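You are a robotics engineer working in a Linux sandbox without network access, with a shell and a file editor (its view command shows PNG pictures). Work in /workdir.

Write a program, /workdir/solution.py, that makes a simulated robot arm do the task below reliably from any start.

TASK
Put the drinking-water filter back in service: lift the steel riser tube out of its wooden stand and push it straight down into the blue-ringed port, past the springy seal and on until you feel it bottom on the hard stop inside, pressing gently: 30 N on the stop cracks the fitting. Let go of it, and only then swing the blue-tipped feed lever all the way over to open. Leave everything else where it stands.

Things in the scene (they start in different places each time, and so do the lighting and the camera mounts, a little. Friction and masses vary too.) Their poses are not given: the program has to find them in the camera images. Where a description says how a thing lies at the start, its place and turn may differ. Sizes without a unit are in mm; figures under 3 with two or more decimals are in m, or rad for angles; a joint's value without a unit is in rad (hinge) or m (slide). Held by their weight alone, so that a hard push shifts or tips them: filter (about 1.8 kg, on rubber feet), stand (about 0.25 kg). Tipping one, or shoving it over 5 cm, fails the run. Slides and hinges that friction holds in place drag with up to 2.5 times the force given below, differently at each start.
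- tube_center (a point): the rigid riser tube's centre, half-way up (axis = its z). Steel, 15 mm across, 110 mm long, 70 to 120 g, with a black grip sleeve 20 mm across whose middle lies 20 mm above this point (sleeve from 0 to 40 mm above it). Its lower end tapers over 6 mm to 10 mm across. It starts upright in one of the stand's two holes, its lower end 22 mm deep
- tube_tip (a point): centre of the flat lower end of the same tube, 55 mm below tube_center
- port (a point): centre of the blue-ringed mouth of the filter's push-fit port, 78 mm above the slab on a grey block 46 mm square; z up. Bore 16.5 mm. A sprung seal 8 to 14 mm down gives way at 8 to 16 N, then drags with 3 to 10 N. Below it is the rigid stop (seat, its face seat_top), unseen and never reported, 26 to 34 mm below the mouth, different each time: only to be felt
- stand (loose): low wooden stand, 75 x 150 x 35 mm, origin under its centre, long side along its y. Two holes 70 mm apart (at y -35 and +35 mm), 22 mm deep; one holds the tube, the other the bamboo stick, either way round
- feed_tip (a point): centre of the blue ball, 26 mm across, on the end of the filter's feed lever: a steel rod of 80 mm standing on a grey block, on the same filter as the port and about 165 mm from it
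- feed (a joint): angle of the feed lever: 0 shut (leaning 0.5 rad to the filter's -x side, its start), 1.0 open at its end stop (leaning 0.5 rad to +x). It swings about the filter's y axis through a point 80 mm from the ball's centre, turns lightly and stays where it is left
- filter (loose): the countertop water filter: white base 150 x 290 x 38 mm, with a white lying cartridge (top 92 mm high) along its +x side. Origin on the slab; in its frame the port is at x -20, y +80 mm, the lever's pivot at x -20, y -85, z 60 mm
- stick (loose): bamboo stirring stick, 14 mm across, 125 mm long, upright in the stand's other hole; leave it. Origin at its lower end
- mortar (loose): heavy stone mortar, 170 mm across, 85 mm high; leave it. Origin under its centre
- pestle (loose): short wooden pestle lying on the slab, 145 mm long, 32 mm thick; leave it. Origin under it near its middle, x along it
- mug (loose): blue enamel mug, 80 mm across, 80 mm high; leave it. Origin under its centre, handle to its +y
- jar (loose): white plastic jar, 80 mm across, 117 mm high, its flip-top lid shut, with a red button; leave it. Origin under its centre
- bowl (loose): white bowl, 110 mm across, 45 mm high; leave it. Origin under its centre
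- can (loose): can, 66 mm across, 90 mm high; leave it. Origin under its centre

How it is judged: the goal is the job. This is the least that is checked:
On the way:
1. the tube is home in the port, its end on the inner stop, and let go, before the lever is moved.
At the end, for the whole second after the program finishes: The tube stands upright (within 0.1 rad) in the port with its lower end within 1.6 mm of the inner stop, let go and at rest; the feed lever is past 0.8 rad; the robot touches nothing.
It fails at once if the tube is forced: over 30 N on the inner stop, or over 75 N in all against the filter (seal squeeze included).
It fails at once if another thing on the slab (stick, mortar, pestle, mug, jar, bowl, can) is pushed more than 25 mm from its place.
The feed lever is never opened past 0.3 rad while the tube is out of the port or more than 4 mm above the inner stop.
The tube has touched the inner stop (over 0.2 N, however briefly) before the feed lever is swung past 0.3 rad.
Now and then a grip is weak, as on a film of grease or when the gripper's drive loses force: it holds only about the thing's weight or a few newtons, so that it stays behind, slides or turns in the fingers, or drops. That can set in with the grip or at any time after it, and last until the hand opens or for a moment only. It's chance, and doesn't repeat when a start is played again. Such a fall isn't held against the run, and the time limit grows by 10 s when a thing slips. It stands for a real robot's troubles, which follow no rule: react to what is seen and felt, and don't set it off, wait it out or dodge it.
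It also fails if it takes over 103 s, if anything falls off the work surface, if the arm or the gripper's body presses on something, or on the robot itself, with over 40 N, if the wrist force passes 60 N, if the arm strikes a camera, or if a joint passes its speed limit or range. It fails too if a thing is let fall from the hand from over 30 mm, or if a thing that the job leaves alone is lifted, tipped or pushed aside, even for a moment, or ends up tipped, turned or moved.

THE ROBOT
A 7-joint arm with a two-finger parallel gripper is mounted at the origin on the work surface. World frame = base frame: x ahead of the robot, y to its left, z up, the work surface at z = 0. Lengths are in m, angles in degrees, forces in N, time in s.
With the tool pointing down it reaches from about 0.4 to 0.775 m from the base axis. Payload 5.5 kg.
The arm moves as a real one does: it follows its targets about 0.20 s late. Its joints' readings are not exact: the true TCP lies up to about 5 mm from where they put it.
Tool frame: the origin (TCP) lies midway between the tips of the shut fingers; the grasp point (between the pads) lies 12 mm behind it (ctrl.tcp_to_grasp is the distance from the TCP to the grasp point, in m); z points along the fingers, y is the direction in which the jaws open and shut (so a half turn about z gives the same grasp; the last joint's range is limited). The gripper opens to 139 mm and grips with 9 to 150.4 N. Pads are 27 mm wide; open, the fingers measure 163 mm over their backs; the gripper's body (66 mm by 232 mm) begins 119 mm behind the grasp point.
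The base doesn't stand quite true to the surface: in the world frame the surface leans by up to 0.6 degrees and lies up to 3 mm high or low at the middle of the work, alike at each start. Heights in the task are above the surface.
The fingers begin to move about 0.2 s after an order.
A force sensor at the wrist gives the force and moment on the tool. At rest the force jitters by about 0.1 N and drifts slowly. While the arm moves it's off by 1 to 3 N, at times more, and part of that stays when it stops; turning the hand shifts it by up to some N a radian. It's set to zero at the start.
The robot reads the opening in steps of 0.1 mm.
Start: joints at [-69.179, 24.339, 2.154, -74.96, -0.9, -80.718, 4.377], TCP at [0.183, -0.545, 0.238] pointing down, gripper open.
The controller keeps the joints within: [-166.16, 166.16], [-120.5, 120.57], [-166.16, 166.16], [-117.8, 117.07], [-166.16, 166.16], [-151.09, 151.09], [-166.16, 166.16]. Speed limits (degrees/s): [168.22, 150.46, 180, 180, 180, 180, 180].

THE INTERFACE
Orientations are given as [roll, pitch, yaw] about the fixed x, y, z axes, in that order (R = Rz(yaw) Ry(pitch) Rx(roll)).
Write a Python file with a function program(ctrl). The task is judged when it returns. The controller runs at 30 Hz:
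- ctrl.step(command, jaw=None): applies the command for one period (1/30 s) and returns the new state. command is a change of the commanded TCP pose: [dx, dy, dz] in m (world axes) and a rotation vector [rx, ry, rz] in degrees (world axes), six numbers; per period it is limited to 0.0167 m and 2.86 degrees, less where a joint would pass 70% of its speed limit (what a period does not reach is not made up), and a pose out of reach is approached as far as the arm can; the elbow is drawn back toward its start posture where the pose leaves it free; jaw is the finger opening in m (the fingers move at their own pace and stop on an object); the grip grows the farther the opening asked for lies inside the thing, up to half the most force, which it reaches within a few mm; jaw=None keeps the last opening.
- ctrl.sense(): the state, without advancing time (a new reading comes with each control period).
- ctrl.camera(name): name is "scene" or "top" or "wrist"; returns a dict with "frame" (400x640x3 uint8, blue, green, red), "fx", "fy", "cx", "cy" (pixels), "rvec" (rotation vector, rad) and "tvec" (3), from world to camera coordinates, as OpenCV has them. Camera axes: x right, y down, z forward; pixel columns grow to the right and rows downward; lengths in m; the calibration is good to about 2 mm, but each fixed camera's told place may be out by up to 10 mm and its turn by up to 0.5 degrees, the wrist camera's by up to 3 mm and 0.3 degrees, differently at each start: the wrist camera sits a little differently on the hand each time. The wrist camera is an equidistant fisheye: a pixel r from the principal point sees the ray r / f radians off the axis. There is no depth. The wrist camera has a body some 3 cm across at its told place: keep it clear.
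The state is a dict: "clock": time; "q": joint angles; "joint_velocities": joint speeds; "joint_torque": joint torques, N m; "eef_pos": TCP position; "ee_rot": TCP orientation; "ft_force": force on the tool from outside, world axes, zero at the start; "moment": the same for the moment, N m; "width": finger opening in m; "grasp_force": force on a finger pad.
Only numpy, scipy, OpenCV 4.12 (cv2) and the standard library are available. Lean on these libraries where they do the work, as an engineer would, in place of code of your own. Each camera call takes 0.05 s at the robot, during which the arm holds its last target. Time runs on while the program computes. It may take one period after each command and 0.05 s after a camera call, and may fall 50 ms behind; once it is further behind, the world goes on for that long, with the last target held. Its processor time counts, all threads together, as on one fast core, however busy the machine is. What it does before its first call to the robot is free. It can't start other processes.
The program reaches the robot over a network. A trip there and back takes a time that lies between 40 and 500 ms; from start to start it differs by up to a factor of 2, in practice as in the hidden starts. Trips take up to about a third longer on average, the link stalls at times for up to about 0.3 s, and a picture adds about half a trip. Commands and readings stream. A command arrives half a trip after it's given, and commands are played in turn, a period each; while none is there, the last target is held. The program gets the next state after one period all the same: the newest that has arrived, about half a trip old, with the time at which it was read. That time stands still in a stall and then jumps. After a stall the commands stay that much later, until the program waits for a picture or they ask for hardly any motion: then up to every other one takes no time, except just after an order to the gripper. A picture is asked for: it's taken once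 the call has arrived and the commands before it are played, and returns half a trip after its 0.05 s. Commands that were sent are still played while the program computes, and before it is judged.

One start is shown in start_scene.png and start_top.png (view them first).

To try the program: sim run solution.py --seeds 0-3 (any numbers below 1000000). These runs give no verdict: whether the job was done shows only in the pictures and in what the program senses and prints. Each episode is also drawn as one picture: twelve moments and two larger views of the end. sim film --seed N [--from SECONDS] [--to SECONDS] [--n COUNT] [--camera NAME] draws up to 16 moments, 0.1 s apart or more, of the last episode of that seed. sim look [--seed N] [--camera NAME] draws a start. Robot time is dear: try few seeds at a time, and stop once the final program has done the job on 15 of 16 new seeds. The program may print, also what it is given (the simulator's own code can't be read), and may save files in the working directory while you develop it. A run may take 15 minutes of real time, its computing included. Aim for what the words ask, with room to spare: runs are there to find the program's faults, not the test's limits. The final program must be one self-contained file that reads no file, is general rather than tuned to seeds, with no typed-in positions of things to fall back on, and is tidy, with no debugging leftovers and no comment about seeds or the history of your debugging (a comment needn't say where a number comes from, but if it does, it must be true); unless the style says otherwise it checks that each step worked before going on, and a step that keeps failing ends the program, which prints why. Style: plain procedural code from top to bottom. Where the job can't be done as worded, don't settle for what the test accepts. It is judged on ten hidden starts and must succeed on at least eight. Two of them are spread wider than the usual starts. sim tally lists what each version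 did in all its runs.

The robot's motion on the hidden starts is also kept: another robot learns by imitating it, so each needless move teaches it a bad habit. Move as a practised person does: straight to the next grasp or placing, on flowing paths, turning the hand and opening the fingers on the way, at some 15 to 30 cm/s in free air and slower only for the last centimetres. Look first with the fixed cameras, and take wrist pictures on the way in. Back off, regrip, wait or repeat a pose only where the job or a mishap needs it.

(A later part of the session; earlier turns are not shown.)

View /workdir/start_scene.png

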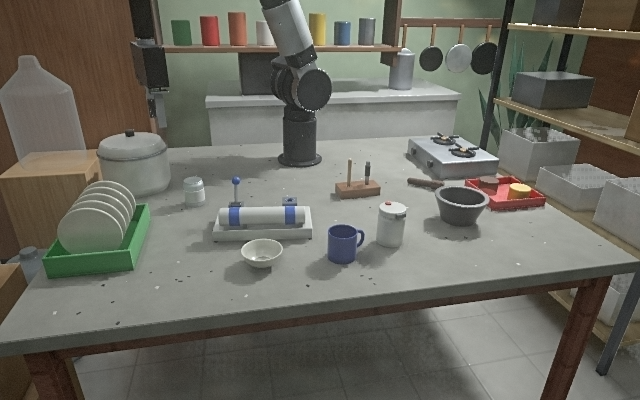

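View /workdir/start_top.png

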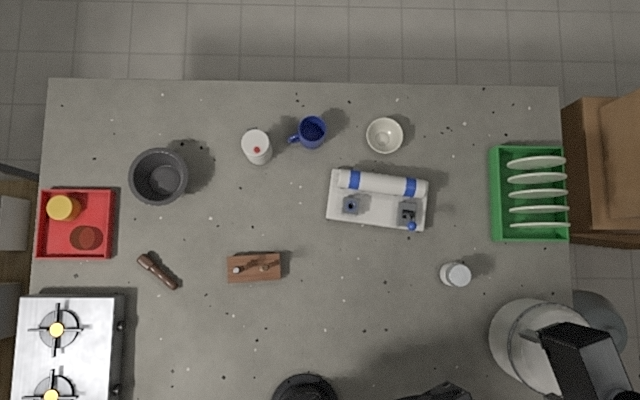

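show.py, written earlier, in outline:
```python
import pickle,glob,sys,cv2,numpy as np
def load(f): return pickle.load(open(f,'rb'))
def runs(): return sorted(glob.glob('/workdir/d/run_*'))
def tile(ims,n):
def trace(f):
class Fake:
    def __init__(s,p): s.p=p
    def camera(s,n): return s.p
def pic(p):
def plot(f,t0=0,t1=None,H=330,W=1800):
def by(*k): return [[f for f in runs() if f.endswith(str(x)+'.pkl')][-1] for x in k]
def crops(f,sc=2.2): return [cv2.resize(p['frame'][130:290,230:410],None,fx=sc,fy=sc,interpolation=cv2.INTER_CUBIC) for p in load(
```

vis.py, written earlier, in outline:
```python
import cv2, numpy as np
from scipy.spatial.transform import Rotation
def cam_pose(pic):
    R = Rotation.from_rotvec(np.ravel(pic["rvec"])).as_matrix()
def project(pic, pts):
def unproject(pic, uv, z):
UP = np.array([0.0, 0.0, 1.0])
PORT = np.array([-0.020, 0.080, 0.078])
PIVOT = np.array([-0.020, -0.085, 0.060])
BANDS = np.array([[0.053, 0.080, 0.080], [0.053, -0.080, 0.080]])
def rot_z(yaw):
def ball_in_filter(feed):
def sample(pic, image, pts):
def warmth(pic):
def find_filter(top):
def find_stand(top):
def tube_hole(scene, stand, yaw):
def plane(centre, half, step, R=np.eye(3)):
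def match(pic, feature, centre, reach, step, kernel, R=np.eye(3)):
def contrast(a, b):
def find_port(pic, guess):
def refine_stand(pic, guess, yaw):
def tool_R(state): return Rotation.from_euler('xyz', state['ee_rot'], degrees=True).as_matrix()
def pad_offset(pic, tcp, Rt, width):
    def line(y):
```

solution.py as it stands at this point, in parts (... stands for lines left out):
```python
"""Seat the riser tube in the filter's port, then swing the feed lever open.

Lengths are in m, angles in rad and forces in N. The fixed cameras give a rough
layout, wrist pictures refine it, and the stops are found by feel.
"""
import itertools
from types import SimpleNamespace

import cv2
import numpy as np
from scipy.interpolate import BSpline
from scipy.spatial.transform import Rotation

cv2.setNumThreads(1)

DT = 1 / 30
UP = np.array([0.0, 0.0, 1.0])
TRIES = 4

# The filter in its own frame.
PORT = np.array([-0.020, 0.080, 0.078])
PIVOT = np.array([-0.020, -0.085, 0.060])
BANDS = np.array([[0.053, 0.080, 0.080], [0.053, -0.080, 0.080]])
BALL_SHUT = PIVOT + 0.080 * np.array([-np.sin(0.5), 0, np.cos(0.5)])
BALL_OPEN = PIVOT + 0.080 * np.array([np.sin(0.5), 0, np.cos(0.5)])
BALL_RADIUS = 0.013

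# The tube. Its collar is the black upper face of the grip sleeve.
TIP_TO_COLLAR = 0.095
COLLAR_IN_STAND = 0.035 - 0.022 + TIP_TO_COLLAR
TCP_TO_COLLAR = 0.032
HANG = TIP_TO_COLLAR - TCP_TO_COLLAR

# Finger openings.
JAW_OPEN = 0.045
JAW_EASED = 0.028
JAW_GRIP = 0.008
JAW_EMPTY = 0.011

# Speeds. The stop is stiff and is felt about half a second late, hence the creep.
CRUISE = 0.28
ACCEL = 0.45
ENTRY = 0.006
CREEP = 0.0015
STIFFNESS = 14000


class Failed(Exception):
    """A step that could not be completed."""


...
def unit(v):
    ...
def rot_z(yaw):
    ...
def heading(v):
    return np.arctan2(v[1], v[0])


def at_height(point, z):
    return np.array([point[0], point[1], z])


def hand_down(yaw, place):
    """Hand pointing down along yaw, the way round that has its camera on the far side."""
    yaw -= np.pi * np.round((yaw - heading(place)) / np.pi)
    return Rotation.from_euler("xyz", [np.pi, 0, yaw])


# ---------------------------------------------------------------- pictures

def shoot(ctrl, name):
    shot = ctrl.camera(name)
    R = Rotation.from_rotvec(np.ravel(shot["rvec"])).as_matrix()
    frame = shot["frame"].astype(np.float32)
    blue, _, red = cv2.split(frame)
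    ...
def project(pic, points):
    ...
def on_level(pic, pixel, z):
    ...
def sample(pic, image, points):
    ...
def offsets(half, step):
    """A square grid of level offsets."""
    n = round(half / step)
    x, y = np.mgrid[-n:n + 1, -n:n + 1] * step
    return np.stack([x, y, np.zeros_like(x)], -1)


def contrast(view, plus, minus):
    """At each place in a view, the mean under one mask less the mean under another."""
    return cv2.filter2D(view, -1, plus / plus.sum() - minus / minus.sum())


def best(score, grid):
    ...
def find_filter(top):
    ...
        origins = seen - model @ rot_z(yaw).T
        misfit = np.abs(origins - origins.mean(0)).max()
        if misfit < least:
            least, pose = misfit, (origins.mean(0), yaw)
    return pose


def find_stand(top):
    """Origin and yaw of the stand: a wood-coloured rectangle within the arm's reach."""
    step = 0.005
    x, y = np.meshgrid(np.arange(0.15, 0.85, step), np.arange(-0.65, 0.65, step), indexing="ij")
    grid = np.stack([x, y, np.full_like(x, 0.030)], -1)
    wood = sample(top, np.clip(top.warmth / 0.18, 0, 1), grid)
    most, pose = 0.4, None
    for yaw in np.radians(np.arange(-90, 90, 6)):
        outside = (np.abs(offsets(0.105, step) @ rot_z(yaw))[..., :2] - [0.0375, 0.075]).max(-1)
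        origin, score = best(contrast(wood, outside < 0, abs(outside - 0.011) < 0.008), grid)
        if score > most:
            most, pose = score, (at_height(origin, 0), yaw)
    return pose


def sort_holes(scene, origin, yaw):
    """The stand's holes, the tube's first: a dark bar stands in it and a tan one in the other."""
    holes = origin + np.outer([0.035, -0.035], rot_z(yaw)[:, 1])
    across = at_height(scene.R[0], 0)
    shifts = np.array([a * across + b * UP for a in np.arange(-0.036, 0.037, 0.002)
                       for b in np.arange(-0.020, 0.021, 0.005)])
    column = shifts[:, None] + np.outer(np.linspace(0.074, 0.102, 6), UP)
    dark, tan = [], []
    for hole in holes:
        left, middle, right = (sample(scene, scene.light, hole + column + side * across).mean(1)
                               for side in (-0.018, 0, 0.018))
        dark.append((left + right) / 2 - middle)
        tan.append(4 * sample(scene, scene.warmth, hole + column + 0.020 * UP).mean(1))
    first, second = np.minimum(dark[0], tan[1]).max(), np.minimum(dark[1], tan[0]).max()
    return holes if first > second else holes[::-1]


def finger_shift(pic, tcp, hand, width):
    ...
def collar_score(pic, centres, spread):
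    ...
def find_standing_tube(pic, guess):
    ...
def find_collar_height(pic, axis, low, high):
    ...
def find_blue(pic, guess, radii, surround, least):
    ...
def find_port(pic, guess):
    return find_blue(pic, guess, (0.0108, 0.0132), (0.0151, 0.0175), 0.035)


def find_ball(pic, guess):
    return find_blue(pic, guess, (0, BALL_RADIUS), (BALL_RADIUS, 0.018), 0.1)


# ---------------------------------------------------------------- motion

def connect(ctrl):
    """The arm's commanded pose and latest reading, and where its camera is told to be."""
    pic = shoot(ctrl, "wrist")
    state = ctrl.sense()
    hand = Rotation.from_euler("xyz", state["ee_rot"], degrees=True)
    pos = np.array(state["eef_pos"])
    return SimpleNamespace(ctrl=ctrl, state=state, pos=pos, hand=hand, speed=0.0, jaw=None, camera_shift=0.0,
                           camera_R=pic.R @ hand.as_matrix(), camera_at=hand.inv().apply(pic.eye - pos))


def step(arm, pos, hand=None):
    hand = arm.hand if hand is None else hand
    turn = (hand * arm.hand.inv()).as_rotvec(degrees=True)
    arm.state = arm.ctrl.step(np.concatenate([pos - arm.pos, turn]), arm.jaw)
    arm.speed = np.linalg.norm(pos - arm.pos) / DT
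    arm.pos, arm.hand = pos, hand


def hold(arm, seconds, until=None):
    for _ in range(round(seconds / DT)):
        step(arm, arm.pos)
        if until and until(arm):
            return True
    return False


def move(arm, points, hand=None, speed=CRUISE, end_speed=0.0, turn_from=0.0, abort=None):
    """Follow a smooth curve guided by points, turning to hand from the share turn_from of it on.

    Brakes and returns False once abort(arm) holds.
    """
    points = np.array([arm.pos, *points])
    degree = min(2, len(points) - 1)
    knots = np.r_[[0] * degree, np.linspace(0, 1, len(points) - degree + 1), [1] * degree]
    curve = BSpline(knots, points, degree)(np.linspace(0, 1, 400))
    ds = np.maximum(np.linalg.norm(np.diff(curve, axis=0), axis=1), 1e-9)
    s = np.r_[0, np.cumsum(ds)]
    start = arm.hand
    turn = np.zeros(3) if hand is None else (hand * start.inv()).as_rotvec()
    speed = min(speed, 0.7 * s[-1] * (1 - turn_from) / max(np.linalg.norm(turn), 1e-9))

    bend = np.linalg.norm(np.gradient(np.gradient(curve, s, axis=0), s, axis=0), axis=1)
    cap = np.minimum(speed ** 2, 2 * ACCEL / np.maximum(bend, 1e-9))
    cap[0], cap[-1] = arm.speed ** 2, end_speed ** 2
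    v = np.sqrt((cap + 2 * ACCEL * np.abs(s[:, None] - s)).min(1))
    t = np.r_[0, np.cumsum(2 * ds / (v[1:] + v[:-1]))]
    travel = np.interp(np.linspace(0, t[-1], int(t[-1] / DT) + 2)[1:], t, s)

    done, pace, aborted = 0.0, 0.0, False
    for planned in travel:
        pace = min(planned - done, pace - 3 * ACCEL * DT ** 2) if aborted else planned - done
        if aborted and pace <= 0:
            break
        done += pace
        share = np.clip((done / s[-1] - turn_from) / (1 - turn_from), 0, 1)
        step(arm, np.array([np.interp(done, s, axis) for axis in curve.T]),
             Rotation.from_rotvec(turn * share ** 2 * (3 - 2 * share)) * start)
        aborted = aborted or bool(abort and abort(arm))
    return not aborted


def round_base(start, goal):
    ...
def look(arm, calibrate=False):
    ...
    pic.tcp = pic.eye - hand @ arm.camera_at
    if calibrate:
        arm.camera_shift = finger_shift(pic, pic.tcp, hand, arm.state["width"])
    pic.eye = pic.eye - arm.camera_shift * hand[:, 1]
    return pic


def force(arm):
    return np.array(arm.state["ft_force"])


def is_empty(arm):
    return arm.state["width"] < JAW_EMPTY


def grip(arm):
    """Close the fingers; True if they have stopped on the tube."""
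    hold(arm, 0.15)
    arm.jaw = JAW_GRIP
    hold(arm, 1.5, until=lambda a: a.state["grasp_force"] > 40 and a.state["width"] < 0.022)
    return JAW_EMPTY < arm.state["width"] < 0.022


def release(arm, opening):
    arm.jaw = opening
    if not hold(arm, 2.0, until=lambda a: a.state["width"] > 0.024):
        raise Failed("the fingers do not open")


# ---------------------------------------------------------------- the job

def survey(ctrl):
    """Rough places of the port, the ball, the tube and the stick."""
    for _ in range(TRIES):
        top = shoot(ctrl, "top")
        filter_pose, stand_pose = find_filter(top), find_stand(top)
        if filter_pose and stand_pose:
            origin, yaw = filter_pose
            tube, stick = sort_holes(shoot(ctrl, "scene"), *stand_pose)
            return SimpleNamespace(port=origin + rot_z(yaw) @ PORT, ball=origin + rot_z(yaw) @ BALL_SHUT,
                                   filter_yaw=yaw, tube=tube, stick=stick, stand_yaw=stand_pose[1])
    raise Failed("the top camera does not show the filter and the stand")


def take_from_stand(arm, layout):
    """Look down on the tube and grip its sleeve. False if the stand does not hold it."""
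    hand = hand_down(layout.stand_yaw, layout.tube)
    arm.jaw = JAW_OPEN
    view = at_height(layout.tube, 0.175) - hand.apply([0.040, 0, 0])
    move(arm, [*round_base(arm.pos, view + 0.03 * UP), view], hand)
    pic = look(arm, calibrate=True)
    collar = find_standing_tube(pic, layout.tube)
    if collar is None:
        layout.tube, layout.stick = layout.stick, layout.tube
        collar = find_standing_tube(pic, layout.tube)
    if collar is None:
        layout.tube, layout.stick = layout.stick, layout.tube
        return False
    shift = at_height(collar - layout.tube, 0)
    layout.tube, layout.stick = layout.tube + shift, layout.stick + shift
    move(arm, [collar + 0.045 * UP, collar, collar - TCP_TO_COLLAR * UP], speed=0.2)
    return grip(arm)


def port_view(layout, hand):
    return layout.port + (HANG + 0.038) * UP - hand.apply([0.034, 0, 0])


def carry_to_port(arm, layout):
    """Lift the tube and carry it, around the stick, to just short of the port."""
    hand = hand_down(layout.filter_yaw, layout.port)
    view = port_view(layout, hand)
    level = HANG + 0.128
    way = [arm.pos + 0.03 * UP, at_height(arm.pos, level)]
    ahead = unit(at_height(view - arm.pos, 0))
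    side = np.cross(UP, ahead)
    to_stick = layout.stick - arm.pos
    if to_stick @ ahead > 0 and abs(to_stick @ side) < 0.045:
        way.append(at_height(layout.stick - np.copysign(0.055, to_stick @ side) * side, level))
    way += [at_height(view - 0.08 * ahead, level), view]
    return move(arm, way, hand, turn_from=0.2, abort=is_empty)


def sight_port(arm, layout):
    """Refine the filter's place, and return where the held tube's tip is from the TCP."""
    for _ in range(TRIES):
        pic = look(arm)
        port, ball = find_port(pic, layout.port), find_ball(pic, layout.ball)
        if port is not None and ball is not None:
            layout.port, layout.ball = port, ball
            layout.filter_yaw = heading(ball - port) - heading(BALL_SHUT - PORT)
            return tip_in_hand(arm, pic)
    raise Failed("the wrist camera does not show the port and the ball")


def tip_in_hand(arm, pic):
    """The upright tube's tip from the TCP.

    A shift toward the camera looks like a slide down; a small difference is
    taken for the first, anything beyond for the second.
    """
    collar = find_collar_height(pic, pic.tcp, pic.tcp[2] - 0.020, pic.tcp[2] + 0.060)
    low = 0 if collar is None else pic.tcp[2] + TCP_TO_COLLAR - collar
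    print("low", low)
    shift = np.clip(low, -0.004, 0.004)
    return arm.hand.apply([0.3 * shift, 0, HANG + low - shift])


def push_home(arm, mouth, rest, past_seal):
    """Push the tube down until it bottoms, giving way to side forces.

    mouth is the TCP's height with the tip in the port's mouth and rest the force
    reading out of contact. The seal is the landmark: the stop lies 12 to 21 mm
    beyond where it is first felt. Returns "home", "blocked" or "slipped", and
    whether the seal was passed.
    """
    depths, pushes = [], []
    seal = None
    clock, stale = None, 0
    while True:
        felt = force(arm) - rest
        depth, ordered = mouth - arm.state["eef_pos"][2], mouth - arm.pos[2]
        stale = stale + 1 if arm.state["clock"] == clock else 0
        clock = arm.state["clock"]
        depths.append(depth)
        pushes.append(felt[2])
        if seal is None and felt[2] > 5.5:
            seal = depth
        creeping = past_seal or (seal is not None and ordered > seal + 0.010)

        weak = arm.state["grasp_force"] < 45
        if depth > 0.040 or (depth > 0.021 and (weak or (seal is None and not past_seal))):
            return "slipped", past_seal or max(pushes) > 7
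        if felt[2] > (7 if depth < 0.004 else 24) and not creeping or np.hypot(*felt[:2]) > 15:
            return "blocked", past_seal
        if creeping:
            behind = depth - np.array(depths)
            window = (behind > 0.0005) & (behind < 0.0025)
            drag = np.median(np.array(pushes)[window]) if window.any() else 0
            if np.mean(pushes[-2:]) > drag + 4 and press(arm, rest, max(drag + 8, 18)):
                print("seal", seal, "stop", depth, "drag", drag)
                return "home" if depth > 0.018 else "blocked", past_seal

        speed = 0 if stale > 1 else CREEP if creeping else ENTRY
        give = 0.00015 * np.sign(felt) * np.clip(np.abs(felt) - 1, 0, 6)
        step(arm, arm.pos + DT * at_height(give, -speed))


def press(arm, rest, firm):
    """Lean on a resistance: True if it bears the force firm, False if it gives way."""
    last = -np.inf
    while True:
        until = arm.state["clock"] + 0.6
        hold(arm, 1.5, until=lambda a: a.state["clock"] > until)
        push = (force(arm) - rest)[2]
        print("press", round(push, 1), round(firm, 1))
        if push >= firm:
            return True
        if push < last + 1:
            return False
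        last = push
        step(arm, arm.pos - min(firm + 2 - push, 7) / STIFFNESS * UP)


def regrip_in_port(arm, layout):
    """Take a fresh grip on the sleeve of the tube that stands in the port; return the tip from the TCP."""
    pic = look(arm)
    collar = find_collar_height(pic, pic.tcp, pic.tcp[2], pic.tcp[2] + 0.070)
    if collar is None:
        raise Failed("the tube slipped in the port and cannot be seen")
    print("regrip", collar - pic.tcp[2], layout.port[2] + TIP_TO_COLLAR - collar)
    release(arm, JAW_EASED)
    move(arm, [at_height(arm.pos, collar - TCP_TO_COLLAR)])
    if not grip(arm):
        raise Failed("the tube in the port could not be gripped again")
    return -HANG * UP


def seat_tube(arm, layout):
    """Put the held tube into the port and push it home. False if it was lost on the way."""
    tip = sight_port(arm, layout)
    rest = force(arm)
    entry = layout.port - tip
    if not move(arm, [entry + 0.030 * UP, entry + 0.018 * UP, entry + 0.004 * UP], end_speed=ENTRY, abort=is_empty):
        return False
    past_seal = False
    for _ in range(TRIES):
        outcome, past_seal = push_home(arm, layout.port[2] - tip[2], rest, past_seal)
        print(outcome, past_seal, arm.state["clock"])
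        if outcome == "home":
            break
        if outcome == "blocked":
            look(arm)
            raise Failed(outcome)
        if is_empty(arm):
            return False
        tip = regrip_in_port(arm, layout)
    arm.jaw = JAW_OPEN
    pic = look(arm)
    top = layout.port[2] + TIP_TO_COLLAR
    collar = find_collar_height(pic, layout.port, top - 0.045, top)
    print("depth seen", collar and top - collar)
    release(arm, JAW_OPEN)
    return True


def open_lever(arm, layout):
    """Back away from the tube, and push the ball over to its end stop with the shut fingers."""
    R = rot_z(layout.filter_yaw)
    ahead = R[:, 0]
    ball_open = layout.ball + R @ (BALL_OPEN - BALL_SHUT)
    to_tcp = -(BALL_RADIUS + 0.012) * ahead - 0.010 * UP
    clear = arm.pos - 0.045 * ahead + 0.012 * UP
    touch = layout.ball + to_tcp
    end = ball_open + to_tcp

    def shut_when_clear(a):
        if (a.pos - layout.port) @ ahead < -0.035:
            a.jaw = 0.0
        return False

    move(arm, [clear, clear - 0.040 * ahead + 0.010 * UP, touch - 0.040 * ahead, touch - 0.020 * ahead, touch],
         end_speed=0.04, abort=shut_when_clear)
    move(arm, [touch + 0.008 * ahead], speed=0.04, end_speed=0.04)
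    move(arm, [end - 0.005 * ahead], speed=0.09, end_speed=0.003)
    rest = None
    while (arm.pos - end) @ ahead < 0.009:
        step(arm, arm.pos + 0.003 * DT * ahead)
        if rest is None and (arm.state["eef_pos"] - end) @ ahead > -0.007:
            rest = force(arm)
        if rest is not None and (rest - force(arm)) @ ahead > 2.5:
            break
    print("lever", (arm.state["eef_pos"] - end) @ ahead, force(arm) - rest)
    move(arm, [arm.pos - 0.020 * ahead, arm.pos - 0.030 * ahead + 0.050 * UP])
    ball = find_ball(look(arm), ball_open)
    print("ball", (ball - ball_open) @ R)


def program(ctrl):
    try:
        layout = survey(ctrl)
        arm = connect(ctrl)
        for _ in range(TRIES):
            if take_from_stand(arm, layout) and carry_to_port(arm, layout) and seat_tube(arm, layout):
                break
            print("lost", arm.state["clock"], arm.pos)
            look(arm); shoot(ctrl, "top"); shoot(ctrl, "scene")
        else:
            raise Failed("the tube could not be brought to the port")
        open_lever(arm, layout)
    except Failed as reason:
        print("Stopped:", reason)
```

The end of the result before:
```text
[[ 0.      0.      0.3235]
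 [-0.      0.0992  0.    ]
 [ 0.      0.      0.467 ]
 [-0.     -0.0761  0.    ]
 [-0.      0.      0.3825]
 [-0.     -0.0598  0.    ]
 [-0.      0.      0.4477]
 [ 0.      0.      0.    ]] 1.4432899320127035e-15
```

```bash
cd /workdir; cp solution.py v2.py; python3 - <<'E'
s=open('solution.py').read()
def rep(a,b):
    global s
    assert s.count(a)==1,a
    s=s.replace(a,b)
def between(a,b,new):
    global s
    i=s.index(a);j=s.index(b,i) if b else len(s)
    s=s[:i]+new+s[j:]

rep('''layout, wrist pictures refine it, and the stops are found by feel.
''','''layout, wrist pictures refine it, and the stops are found by feel. A tube that
slips is gripped afresh; one that drops is picked up and stood upright again.
''')
rep("# The filter in its own frame.","""# The arm: shoulder height, wrist to TCP, and the span allowed from shoulder to wrist.
SHOULDER, HAND_LENGTH, SPAN = 0.324, 0.448, (0.455, 0.820)

# The filter in its own frame.""")
rep("""BALL_SHUT = PIVOT + 0.080 * np.array([-np.sin(0.5), 0, np.cos(0.5)])
BALL_OPEN = PIVOT + 0.080 * np.array([np.sin(0.5), 0, np.cos(0.5)])
""","""FEEDS = np.linspace(0, 1, 11)
BALL_ARC = PIVOT + 0.080 * np.stack([np.sin(FEEDS - 0.5), 0 * FEEDS, np.cos(FEEDS - 0.5)], -1)
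BALL_SHUT = BALL_ARC[0]
""")
rep("""# Finger openings.
""","""# Finger openings, and the pad force of a sound grip.
""")
rep("JAW_EMPTY = 0.011\n","JAW_EMPTY = 0.012\nFIRM_GRIP = 45\n")
rep("STIFFNESS = 14000","TOUCH = 0.0035\nSTIFFNESS = 14000")
between("def hand_down","# ---------------------------------------------------------------- pictures",'''def level(yaw):
    return np.array([np.cos(yaw), np.sin(yaw), 0.0])


def outward(yaw, place, period=np.pi):
    """The equivalent of yaw that points most nearly away from the base at a place."""
    return yaw - period * np.round((yaw - heading(place)) / period)


def hand_rotation(aim):
    """The hand for aim = (lean, yaw). It points down, its camera toward yaw, and leans that way."""
    return Rotation.from_euler("xyz", [np.pi, *aim])


def reachable(tcp, aim):
    wrist = tcp + HAND_LENGTH * (np.sin(aim[0]) * level(aim[1]) + np.cos(aim[0]) * UP)
    return SPAN[0] < np.linalg.norm(wrist - SHOULDER * UP) < SPAN[1]


''')
between("def contrast","def best",'''def box(grid, yaw, along, across):
    """Mask of the offsets within a range along yaw and a range of distance to either side."""
    x, y = grid @ level(yaw), np.abs(grid @ level(yaw + np.pi / 2))
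    return (x >= along[0]) & (x <= along[1]) & (y >= across[0]) & (y <= across[1])


def mean_under(view, mask):
    return cv2.filter2D(view, -1, np.float32(mask / mask.sum()))


def contrast(view, plus, minus):
    """At each place in a view, the mean under one mask less the mean under another."""
    return cv2.filter2D(view, -1, np.float32(plus / plus.sum() - minus / minus.sum()))


def work_area(z, step):
    x, y = np.meshgrid(np.arange(0.15, 0.90, step), np.arange(-0.65, 0.65, step), indexing="ij")
    return np.stack([x, y, np.full_like(x, z)], -1)


''')
between("def find_stand(","def sort_holes",'''def find_stand(top):
    """Origin and yaw of the stand: a wood-coloured rectangle."""
    grid, near = work_area(0.030, 0.005), offsets(0.105, 0.005)
    wood = sample(top, np.clip(top.warmth / 0.18, 0, 1), grid)
    most, pose = 0.4, None
    for yaw in np.radians(np.arange(-90, 90, 6)):
        outside = (np.abs(near @ rot_z(yaw))[..., :2] - [0.0375, 0.075]).max(-1)
        origin, score = best(contrast(wood, outside < 0, abs(outside - 0.011) < 0.008), grid)
        if score > most:
            most, pose = score, (at_height(origin, 0), yaw)
    return pose


''')
rep("# ---------------------------------------------------------------- motion\n",'''def find_fallen_tube(before, top):
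    """Sleeve centre and yaw (tip to top) of a lying tube, from what is new in the top picture."""
    grid, near = work_area(0.010, 0.003), offsets(0.078, 0.003)
    change = top.light - before.light
    change = np.clip(sample(top, change - np.median(change), grid), -0.6, 0.6)
    most, pose = 0.3, None
    for yaw in np.radians(np.arange(0, 360, 10)):
        dark = -mean_under(change, box(near, yaw, (-0.018, 0.018), (0, 0.008)))
        shaft = contrast(np.abs(change), box(near, yaw, (-0.072, -0.025), (0, 0.008)),
                         box(near, yaw, (0.040, 0.072), (0, 0.008)) | box(near, yaw, (-0.060, 0), (0.025, 0.035)))
        sleeve, score = best(dark + shaft, grid)
        if score > most:
            most, pose = score, (sleeve, yaw)
    return pose


def find_lying_sleeve(pic, guess, rough_yaw):
    """Sleeve centre and yaw of a lying tube seen closely: a dark block between two steel ends."""
    grid, near = guess + offsets(0.105, 0.0015), offsets(0.072, 0.0015)
    light = sample(pic, pic.light, grid)
    inner = np.s_[48:-48, 48:-48]
    most, pose = 0.1, None
    for yaw in rough_yaw + np.radians(np.arange(-15, 16, 3)):
        sleeve = box(near, yaw, (-0.019, 0.019), (0, 0.009))
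        ends = box(near, yaw, (-0.032, 0.032), (0, 0.006)) & ~box(near, yaw, (-0.021, 0.021), (0, 1))
        sides = box(near, yaw, (-0.019, 0.019), (0.011, 0.017))
        centre, score = best((contrast(light, ends, sleeve) + contrast(light, sides, sleeve))[inner], grid[inner])
        if score > most:
            most, pose = score, (centre, yaw)
    return pose


def find_clearing(top, near_to):
    """Sleeve centre and yaw for laying the tube where the leaning hand has room beside it."""
    grid, near = work_area(0.050, 0.010), offsets(0.300, 0.010)
    smooth = cv2.medianBlur(top.colour, 5)
    outlines = cv2.morphologyEx(smooth, cv2.MORPH_GRADIENT, np.ones((3, 3))).max(2) > 0.15
    clutter = sample(top, cv2.blur(np.float32(outlines), (5, 5)), grid)
    radius, bearing = np.hypot(grid[..., 0], grid[..., 1]), np.arctan2(grid[..., 1], grid[..., 0])
    least, pose = np.inf, None
    for yaw in np.radians(np.arange(-120, 121, 15)):
        room = box(near, yaw, (-0.100, 0.270), (0, 0.050)) | box(near, yaw, (0.040, 0.210), (0, 0.145))
        span = np.linalg.norm(at_height(level(yaw), 0)[:2] * HAND_LENGTH * np.sin(np.pi / 4) + grid[..., :2], axis=-1)
        fits = (radius > 0.45) & (radius < 0.70) & (span > SPAN[0] + 0.03) & (span < SPAN[1] - 0.03)
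        fits &= np.abs(yaw - bearing) < 1.9
        cost = mean_under(clutter, room) + 0.01 * np.linalg.norm(grid - near_to, axis=-1)
        spot, gain = best(np.where(fits, -cost, -np.inf), grid)
        if -gain < least:
            least, pose = -gain, (at_height(spot, 0.010), yaw)
    return pose


# ---------------------------------------------------------------- motion
''')
between("def connect","def hold",'''def connect(ctrl):
    """The arm's commanded pose and latest reading, and its camera's told place on the hand."""
    pic = shoot(ctrl, "wrist")
    state = ctrl.sense()
    hand = Rotation.from_euler("xyz", state["ee_rot"], degrees=True)
    pos, aim = np.array(state["eef_pos"]), np.radians([0, state["ee_rot"][2]])
    return SimpleNamespace(ctrl=ctrl, state=state, pos=pos, aim=aim, start=(pos, aim), speed=0.0, jaw=None,
                           camera_R=pic.R @ hand.as_matrix(), camera_at=hand.inv().apply(pic.eye - pos),
                           camera_shift=0.0)


def step(arm, pos, aim=None):
    aim = arm.aim if aim is None else aim
    turn = (hand_rotation(aim) * hand_rotation(arm.aim).inv()).as_rotvec(degrees=True)
    arm.state = arm.ctrl.step(np.concatenate([pos - arm.pos, turn]), arm.jaw)
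    arm.speed = np.linalg.norm(pos - arm.pos) / DT
    arm.pos, arm.aim = pos, aim


''')
rep("def move(arm, points, hand=None,","def move(arm, points, aim=None,")
rep("turning to hand from","turning to aim from")
rep("""    start = arm.hand
    turn = np.zeros(3) if hand is None else (hand * start.inv()).as_rotvec()
""","""    start = arm.aim
    turn = np.zeros(2) if aim is None else aim - start
""")
rep("""             Rotation.from_rotvec(turn * share ** 2 * (3 - 2 * share)) * start)""","""             start + turn * share ** 2 * (3 - 2 * share))""")
between("def force(arm)","",'''def force(arm):
    return np.array(arm.state["ft_force"])


def is_empty(arm):
    return arm.state["width"] < JAW_EMPTY


def is_firm(arm):
    return arm.state["grasp_force"] > FIRM_GRIP and JAW_EMPTY < arm.state["width"] < 0.022


def release(arm, opening):
    arm.jaw = opening
    if not hold(arm, 2.0, until=lambda a: a.state["width"] > 0.024):
        raise Failed("the fingers do not open")


def grip(arm):
    """Close the fingers, afresh if the grip feels weak. False if the tube is not between them."""
    hold(arm, 0.15)
    for _ in range(TRIES):
        arm.jaw = JAW_GRIP
        hold(arm, 1.5, until=lambda a: is_firm(a) or is_empty(a))
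        if not JAW_EMPTY < arm.state["width"] < 0.022:
            return False
        if is_firm(arm):
            return True
        release(arm, JAW_EASED)
    raise Failed("the grip stays weak")


def feel_along(arm, direction, reach, threshold):
    """Advance slowly until something pushes back. Returns the TCP's place there, or None."""
    start, rest = arm.pos, None
    while (arm.pos - start) @ direction < reach:
        step(arm, arm.pos + TOUCH * DT * direction)
        if rest is None and (arm.state["eef_pos"] - start) @ direction > -0.002:
            rest = force(arm)
        if rest is not None and (rest - force(arm)) @ direction > threshold:
            return np.array(arm.state["eef_pos"])
    return None


# ---------------------------------------------------------------- fetching the tube

def survey(ctrl):
    """Rough places of the port, the ball, the tube and the stick."""
    for _ in range(TRIES):
        top = shoot(ctrl, "top")
        filter_pose, stand_pose = find_filter(top), find_stand(top)
        if filter_pose and stand_pose:
            origin, yaw = filter_pose
            tube, stick = sort_holes(shoot(ctrl, "scene"), *stand_pose)
            return SimpleNamespace(top=top, filter=filter_pose, stand_yaw=stand_pose[1], tube=tube, stick=stick,
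                                   port=origin + rot_z(yaw) @ PORT, ball=origin + rot_z(yaw) @ BALL_SHUT)
    raise Failed("the top camera does not show the filter and the stand")


def filter_yaw(layout):
    return outward(heading(layout.ball - layout.port) - heading(BALL_SHUT - PORT), layout.port, 2 * np.pi)


def sight_tube(arm, layout):
    """Look down on the stand. Returns the collar of the tube, or None if neither hole holds it."""
    yaw = outward(layout.stand_yaw, layout.tube)
    view = at_height(layout.tube, 0.175) - 0.040 * level(yaw)
    arm.jaw = JAW_OPEN
    move(arm, [*round_base(arm.pos, view + 0.03 * UP), view], (0, yaw))
    pic = look(arm, calibrate=True)
    for tube, stick in itertools.permutations([layout.tube, layout.stick]):
        collar = find_standing_tube(pic, tube)
        if collar is not None:
            shift = at_height(collar - tube, 0)
            layout.tube, layout.stick = tube + shift, stick + shift
            return collar
    return None


def carry_from_stand(arm, layout, collar):
    """Grip the sleeve and carry the tube, around the stick, to just short of the port."""
    move(arm, [collar + 0.045 * UP, collar, collar - TCP_TO_COLLAR * UP], speed=0.2)
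    if not grip(arm):
        return False
    yaw = outward(filter_yaw(layout), layout.port)
    view = layout.port + (HANG + 0.038) * UP - 0.034 * level(yaw)
    height = HANG + 0.128
    way = [arm.pos + 0.03 * UP, at_height(arm.pos, height)]
    ahead = unit(at_height(view - arm.pos, 0))
    side = np.cross(UP, ahead)
    to_stick = layout.stick - arm.pos
    if to_stick @ ahead > 0 and abs(to_stick @ side) < 0.045:
        way.append(at_height(layout.stick - np.copysign(0.055, to_stick @ side) * side, height))
    way += [at_height(view - 0.06 * ahead, height), view]
    return move(arm, way, (0, yaw), turn_from=0.2, abort=is_empty)


def travel(arm, goal, aim, **options):
    """Go up over everything on the slab, and down on a goal."""
    over_here, over_goal = at_height(arm.pos, max(arm.pos[2], 0.24)), at_height(goal, max(goal[2], 0.24))
    way = [(arm.pos + over_here) / 2, over_here, *round_base(over_here, over_goal), over_goal,
           (goal + over_goal) / 2, goal]
    return move(arm, way, aim, **options)


def grip_lying(arm, sleeve):
    """Feel for the surface beside the lying sleeve and grip just above it."""
    above = sleeve - 0.012 * np.sin(arm.aim[0]) / np.sin(np.pi / 4) * level(arm.aim[1]) + 0.009 * abs(np.sin(arm.aim[0])) * UP
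    move(arm, [above], speed=0.08, end_speed=TOUCH)
    surface = feel_along(arm, -UP, 0.025, 3)
    print("surface", surface, above)
    if surface is None:
        return False
    move(arm, [at_height(arm.pos, surface[2] + 0.0015)])
    return grip(arm)


def carry_from_slab(arm, layout):
    """Find the fallen tube, stand it up in the hand, and carry it to just short of the port."""
    arm.jaw = JAW_OPEN
    travel(arm, *arm.start)
    hold(arm, 0.3)
    pose = find_fallen_tube(layout.top, shoot(arm.ctrl, "top"))
    print("fallen", pose)
    if pose is None:
        raise Failed("the tube is lost from sight")
    sleeve, yaw = pose
    on_filter = np.all(np.abs((sleeve - layout.filter[0]) @ rot_z(layout.filter[1]))[:2] < [0.075, 0.145])
    sleeve = sleeve + on_filter * 0.038 * UP
    travel(arm, at_height(sleeve, 0.20) - 0.04 * level(heading(sleeve)), (0, heading(sleeve)))
    pose = find_lying_sleeve(look(arm), sleeve, yaw)
    print("close", pose)
    if pose is None:
        raise Failed("the wrist camera does not show the fallen tube")
    sleeve, yaw = pose
    yaw = heading(sleeve) + np.clip(outward(yaw, sleeve, 2 * np.pi) - heading(sleeve), -2.55, 2.55)
    leans = [lean for lean in np.radians([0, 15, -15, 30, -30, 45, -45]) if reachable(sleeve, (lean, yaw))]
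    if not leans:
        raise Failed("the fallen tube is out of reach")
    move(arm, [at_height(sleeve, 0.17)], (leans[0], yaw))
    move(arm, [sleeve + 0.03 * UP], end_speed=0.08)
    if not grip_lying(arm, sleeve):
        return False

    held = sleeve - arm.pos
    held = (held @ level(yaw), held[2])
    spot, yaw = find_clearing(layout.top, sleeve)
    print("clearing", spot, yaw, leans[0], arm.state["clock"])
    if not travel(arm, spot - held[0] * level(yaw) + (0.006 - held[1]) * UP, (leans[0], yaw), abort=is_empty):
        return False
    release(arm, 0.034)
    move(arm, [spot + 0.018 * UP], (np.pi / 4, yaw))
    if not grip_lying(arm, spot):
        return False

    yaw = filter_yaw(layout) - np.pi / 2
    view = layout.port + (HANG + 0.038) * UP - 0.034 * level(yaw) - 0.060 * level(filter_yaw(layout))
    return travel(arm, view, (-np.pi / 4, yaw), abort=is_empty)


# ---------------------------------------------------------------- seating the tube

def sight_port(arm, layout):
    """Refine the filter's place. Returns the held tube's tip from the TCP, and whether it is sure.

    In the picture a shift toward the camera looks like a slide down the fingers:
    a small difference is taken for the first, anything beyond for the second.
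    """
    for _ in range(TRIES):
        pic = look(arm)
        port, ball = find_port(pic, layout.port), find_ball(pic, layout.ball)
        if port is None or ball is None:
            continue
        layout.port, layout.ball = port, ball
        collar = find_collar_height(pic, pic.tcp, pic.tcp[2] - 0.020, pic.tcp[2] + 0.060)
        low = 0 if collar is None else pic.tcp[2] + TCP_TO_COLLAR - collar
        print("low", collar and low)
        shift = np.clip(low, -0.005, 0.005)
        tip = 0.3 * shift * unit(at_height(pic.eye - pic.tcp, 0)) - (HANG + low - shift) * UP
        return tip, collar is not None and abs(low) < 0.008 and arm.aim[0] == 0
    raise Failed("the wrist camera does not show the port and the ball")


def press(arm, rest, firm):
    """Lean on a resistance: True if it bears the force firm, False if it gives way."""
    last = -np.inf
    while True:
        caught_up = arm.state["clock"] + 0.6
        hold(arm, 1.5, until=lambda a: a.state["clock"] > caught_up)
        push = (force(arm) - rest)[2]
        print("press", round(push, 1), round(firm, 1))
        if push >= firm:
            return True
        if push < last + 1:
            return False
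        last = push
        step(arm, arm.pos - min(firm + 2 - push, 7) / STIFFNESS * UP)


def push_home(arm, mouth, rest, speed):
    """Push the tube down until it bottoms, giving way to side forces.

    mouth is the TCP's height with the tip in the port's mouth and rest the force
    reading out of contact. From a little past the seal it only creeps, and takes
    for the stop what bears clearly more than the seal can.
    Returns "home", "blocked" or "slipped".
    """
    depths, pushes = [], []
    creep_from = 0.0235
    clock, stale = None, 0
    while True:
        felt = force(arm) - rest
        push, side = felt[2], np.hypot(felt[0], felt[1])
        depth = mouth - arm.state["eef_pos"][2]
        stale = stale + 1 if arm.state["clock"] == clock else 0
        clock = arm.state["clock"]
        depths.append(depth)
        pushes.append(push)
        if push > 5.5:
            creep_from = min(creep_from, depth + 0.0075)
        creeping = speed == CREEP or mouth - arm.pos[2] > creep_from

        if depth > 0.041 or (depth > 0.021 and not is_firm(arm)) or (depth > 0.023 and max(pushes) < 5.5 and speed > CREEP):
            return "slipped"
        if (depth < 0.004 and push > 7 + 2 * side) or (push > 24 and not creeping) or side > 15:
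            return "blocked"
        if creeping:
            behind = depth - np.array(depths)
            window = (behind > 0.0005) & (behind < 0.0025)
            drag = np.median(np.array(pushes)[window]) if window.any() else 0
            if np.mean(pushes[-2:]) > drag + 4 and press(arm, rest, max(drag + 8, 18)):
                print("creep from", creep_from, "stop", depth, "drag", drag)
                return "home" if depth > 0.018 else "blocked"

        down = 0 if stale > 1 else CREEP if creeping or side > 4.5 else speed
        give = 0.0002 * np.sign(felt) * np.clip(np.abs(felt) - 1, 0, 6)
        step(arm, arm.pos + DT * at_height(give, -down))


def depth_seen(pic, layout):
    """How deep the tube stands in the port, or None if its collar does not show."""
    top = layout.port[2] + TIP_TO_COLLAR
    collar = find_collar_height(pic, pic.tcp, top - 0.045, top + 0.005)
    print("depth seen", collar and top - collar)
    return None if collar is None else top - collar


def seat_tube(arm, layout):
    """Put the held tube into the port, push it home and let go. False if it was lost before."""
    tip, sure = sight_port(arm, layout)
    rest = force(arm)
    speed, gap = (ENTRY, 0.003) if sure else (ENTRY / 2, 0.007)
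    entry = layout.port - tip + gap * UP
    if not move(arm, [entry + 0.027 * UP, entry + 0.015 * UP, entry], end_speed=speed, abort=is_empty):
        return False
    mouth = layout.port[2] - tip[2]
    nudges = iter([0.004, -0.004, 0.008, -0.008])
    for _ in range(TRIES + 1):
        outcome = push_home(arm, mouth, rest, speed)
        print(outcome, arm.state["clock"], force(arm) - rest, arm.pos - entry)
        if is_empty(arm):
            return False
        if outcome == "blocked":
            speed = ENTRY / 2
            move(arm, [at_height(arm.pos, entry[2]), at_height(arm.pos, entry[2] + 0.004),
                       entry + next(nudges, 0) * level(arm.aim[1])], speed=0.04)
            hold(arm, 0.6)
            continue
        arm.jaw = JAW_OPEN if outcome == "home" else arm.jaw
        depth = depth_seen(look(arm), layout)
        if outcome == "home" and (depth is None or depth > 0.018):
            release(arm, JAW_OPEN)
            return True
        release(arm, JAW_EASED)
        mouth = layout.port[2] + HANG
        move(arm, [at_height(arm.pos, mouth - (0.014 if depth is None else depth))])
        if not grip(arm):
            return False
        speed = CREEP
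    raise Failed("the tube does not go home in the port")


# ---------------------------------------------------------------- the lever

def open_lever(arm, layout):
    """Back away from the tube, and roll the ball over to its end stop with the shut fingers."""
    yaw = filter_yaw(layout)
    aim, ahead = (0, outward(yaw, layout.port)), level(yaw)
    balls = layout.ball + (BALL_ARC - BALL_SHUT) @ rot_z(yaw).T
    arc = balls - (BALL_RADIUS + 0.012) * ahead + np.outer(BALL_RADIUS * FEEDS - 0.021, UP)
    if arm.aim[0] != 0:
        back = arm.pos - hand_rotation(arm.aim).apply([0, 0, 0.05])
        move(arm, [back, back + 0.06 * UP, at_height(layout.port, 0.21) - 0.05 * ahead], aim, turn_from=0.3)

    def shut_when_clear(a):
        if (a.pos - layout.port) @ ahead < -0.035:
            a.jaw = 0.0

    way = [arm.pos - 0.040 * ahead + 0.010 * UP, arm.pos - 0.070 * ahead + 0.020 * UP]
    for _ in range(TRIES):
        move(arm, [*way, arc[0] - 0.030 * ahead + 0.010 * UP, arc[0] - 0.015 * ahead, arc[0]], aim,
             end_speed=0.05, abort=shut_when_clear)
        move(arm, [*arc[1:-1], arc[-1] - 0.004 * ahead], speed=0.09, end_speed=TOUCH)
        stop = feel_along(arm, ahead, 0.013, 2.5)
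        move(arm, [arm.pos - 0.020 * ahead, arm.pos - 0.030 * ahead + 0.050 * UP])
        ball = find_ball(look(arm), balls[-1])
        print("lever", stop is not None and (stop - arc[-1]) @ ahead, ball is not None and (ball - balls[-1]) @ ahead)
        if ball is not None and (balls[-1] - ball) @ ahead < 0.005:
            return
        way = [at_height(arc[0], arm.pos[2]) - 0.030 * ahead]
    raise Failed("the feed lever does not stay open")


def program(ctrl):
    try:
        layout = survey(ctrl)
        arm = connect(ctrl)
        may_stand = True
        for _ in range(TRIES):
            collar = sight_tube(arm, layout) if may_stand else None
            carried = carry_from_slab(arm, layout) if collar is None else carry_from_stand(arm, layout, collar)
            if carried and seat_tube(arm, layout):
                break
            print("The tube slipped out of the fingers.")
            may_stand = collar is not None and np.hypot(*(arm.pos - layout.tube)[:2]) < 0.2
            release(arm, JAW_OPEN)
            if arm.pos[2] < 0.175:
                move(arm, [at_height(arm.pos, 0.18)])
        else:
            raise Failed("the tube keeps slipping out of the fingers")
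        open_lever(arm, layout)
        print("The tube is home and the feed lever is open.")
    except Failed as reason:
        print("Stopped:", reason)
''')
open('solution.py','w').write(s)
E
python3 -c "
from show import *
import solution as S, time
np.set_printoptions(precision=3,suppress=True)
ims=[]
for f in runs()[4:]:
    P=load(f)['pics'];top=pic(P[0]);fo,fy=S.find_filter(top);t=time.time();spot,yaw=S.find_clearing(top,fo+[-.05,.2,0]);t=time.time()-t
    im=P[0]['frame'].copy()
    for (a,b,c) in ((-.1,.27,.05),(.04,.21,.145)):
        pts=S.at_height(spot,.05)+np.array([[a,-c,0],[a,c,0],[b,c,0],[b,-c,0]])@S.rot_z(yaw).T
        cv2.polylines(im,[S.project(top,pts).astype(np.int32)],True,(0,255,0))
    ims.append(im[60:,60:560])
    W=[p for p in P if p['name']=='wrist']
    out=[]
    for p in W[2:4]:
        q=pic(p);tcp=p['state']['eef_pos'];C=S.at_height(tcp,0)+np.outer(np.arange(tcp[2]-.02,tcp[2]+.06,.0003),S.UP);sc=S.collar_score(q,C,.8);k=sc.argmax();sc2=sc.copy();sc2[max(k-25,0):k+25]=-9
        out.append((round(float(C[k,2]-tcp[2]),4),round(float(sc[k]),2),round(float(sc2.max()),2)))
    print(f[-10:],spot,yaw.round(2),round(t,2),out)
cv2.imwrite('m.png',tile(ims,4))
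for f,g in zip(by(514139,515919),([360,178],[238,195])):
    p=load(f)['pics'][-2];q=pic(p)
    import vis;c=vis.unproject(p,g,.01)
    r=[S.find_lying_sleeve(q,c+[.01,-.01,0],y) for y in ([-1.3] if g[0]>300 else [2.1])];print(c,r,S.project(q,r[0][0]))
"
```

View /workdir/m.png

```text
014612.pkl [ 0.4  -0.21  0.01] -2.09 0.2 [(0.031, 0.86, 0.02), (0.0283, 0.77, 0.02)]
024000.pkl [0.46 0.   0.01] -1.83 0.13 [(0.0325, 0.62, 0.01), (0.0262, 0.7, 0.04)]
028696.pkl [ 0.45 -0.04  0.01] 1.05 0.11 [(0.0208, 0.81, -0.02), (0.0172, 1.02, -0.01)]
035128.pkl [0.44 0.1  0.01] 1.57 0.12 [(0.0292, 1.04, -0.0), (0.0424, 0.9, 0.2)]
373700.pkl [0.44 0.12 0.01] 1.57 0.12 [(0.0331, 0.45, 0.0), (0.0274, 0.58, 0.06)]
377534.pkl [ 0.42 -0.17  0.01] -2.09 0.13 [(0.031, 0.27, 0.08), (0.031, 0.13, 0.09)]
379592.pkl [ 0.45 -0.07  0.01] 1.05 0.14 [(0.0319, 1.26, 0.03), (0.0271, 0.88, 0.03)]
381000.pkl [0.46 0.13 0.01] -0.26 0.14 [(0.0358, 0.07, -0.03), (0.0286, 0.79, 0.08)]
409318.pkl [0.4  0.21 0.01] 2.09 0.14 [(0.0316, 0.51, 0.06), (0.0307, 0.28, 0.01)]
412842.pkl [ 0.19 -0.41  0.01] 0.52 0.13 [(0.0298, 0.5, -0.03), (0.0274, 0.13, 0.05)]
419481.pkl [0.45 0.04 0.01] 1.83 0.13 [(0.0277, 0.27, 0.01), (0.0292, 0.16, 0.08)]
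420501.pkl [0.44 0.13 0.01] 2.09 0.12 [(0.052, -0.01, -0.06), (0.0286, 0.21, 0.09)]
513243.pkl [ 0.4  -0.21  0.01] -1.83 0.13 [(0.0109, 0.04, 0.01), (0.0112, 0.03, 0.01)]
514139.pkl [ 0.44 -0.13  0.01] -2.09 0.12 [(-0.0029, 0.0, 0.0), (0.0007, 0.0, 0.0)]
515919.pkl [0.43 0.14 0.01] 2.09 0.11 [(0.0316, 0.01, -0.0), (0.034, 0.0, 0.0)]
521572.pkl [ 0.15 -0.43  0.01] 0.52 0.11 [(0.0094, 0.0, -0.01), (0.0466, -0.0, -0.0)]
[ 0.557 -0.044  0.01 ] [(array([ 0.561, -0.072,  0.01 ]), np.float64(-1.35235987755983))] [377.456 176.318]
[0.49  0.104 0.01 ] [(array([0.471, 0.117, 0.01 ]), np.float64(1.8382006122008507))] [232.033 206.383]
```

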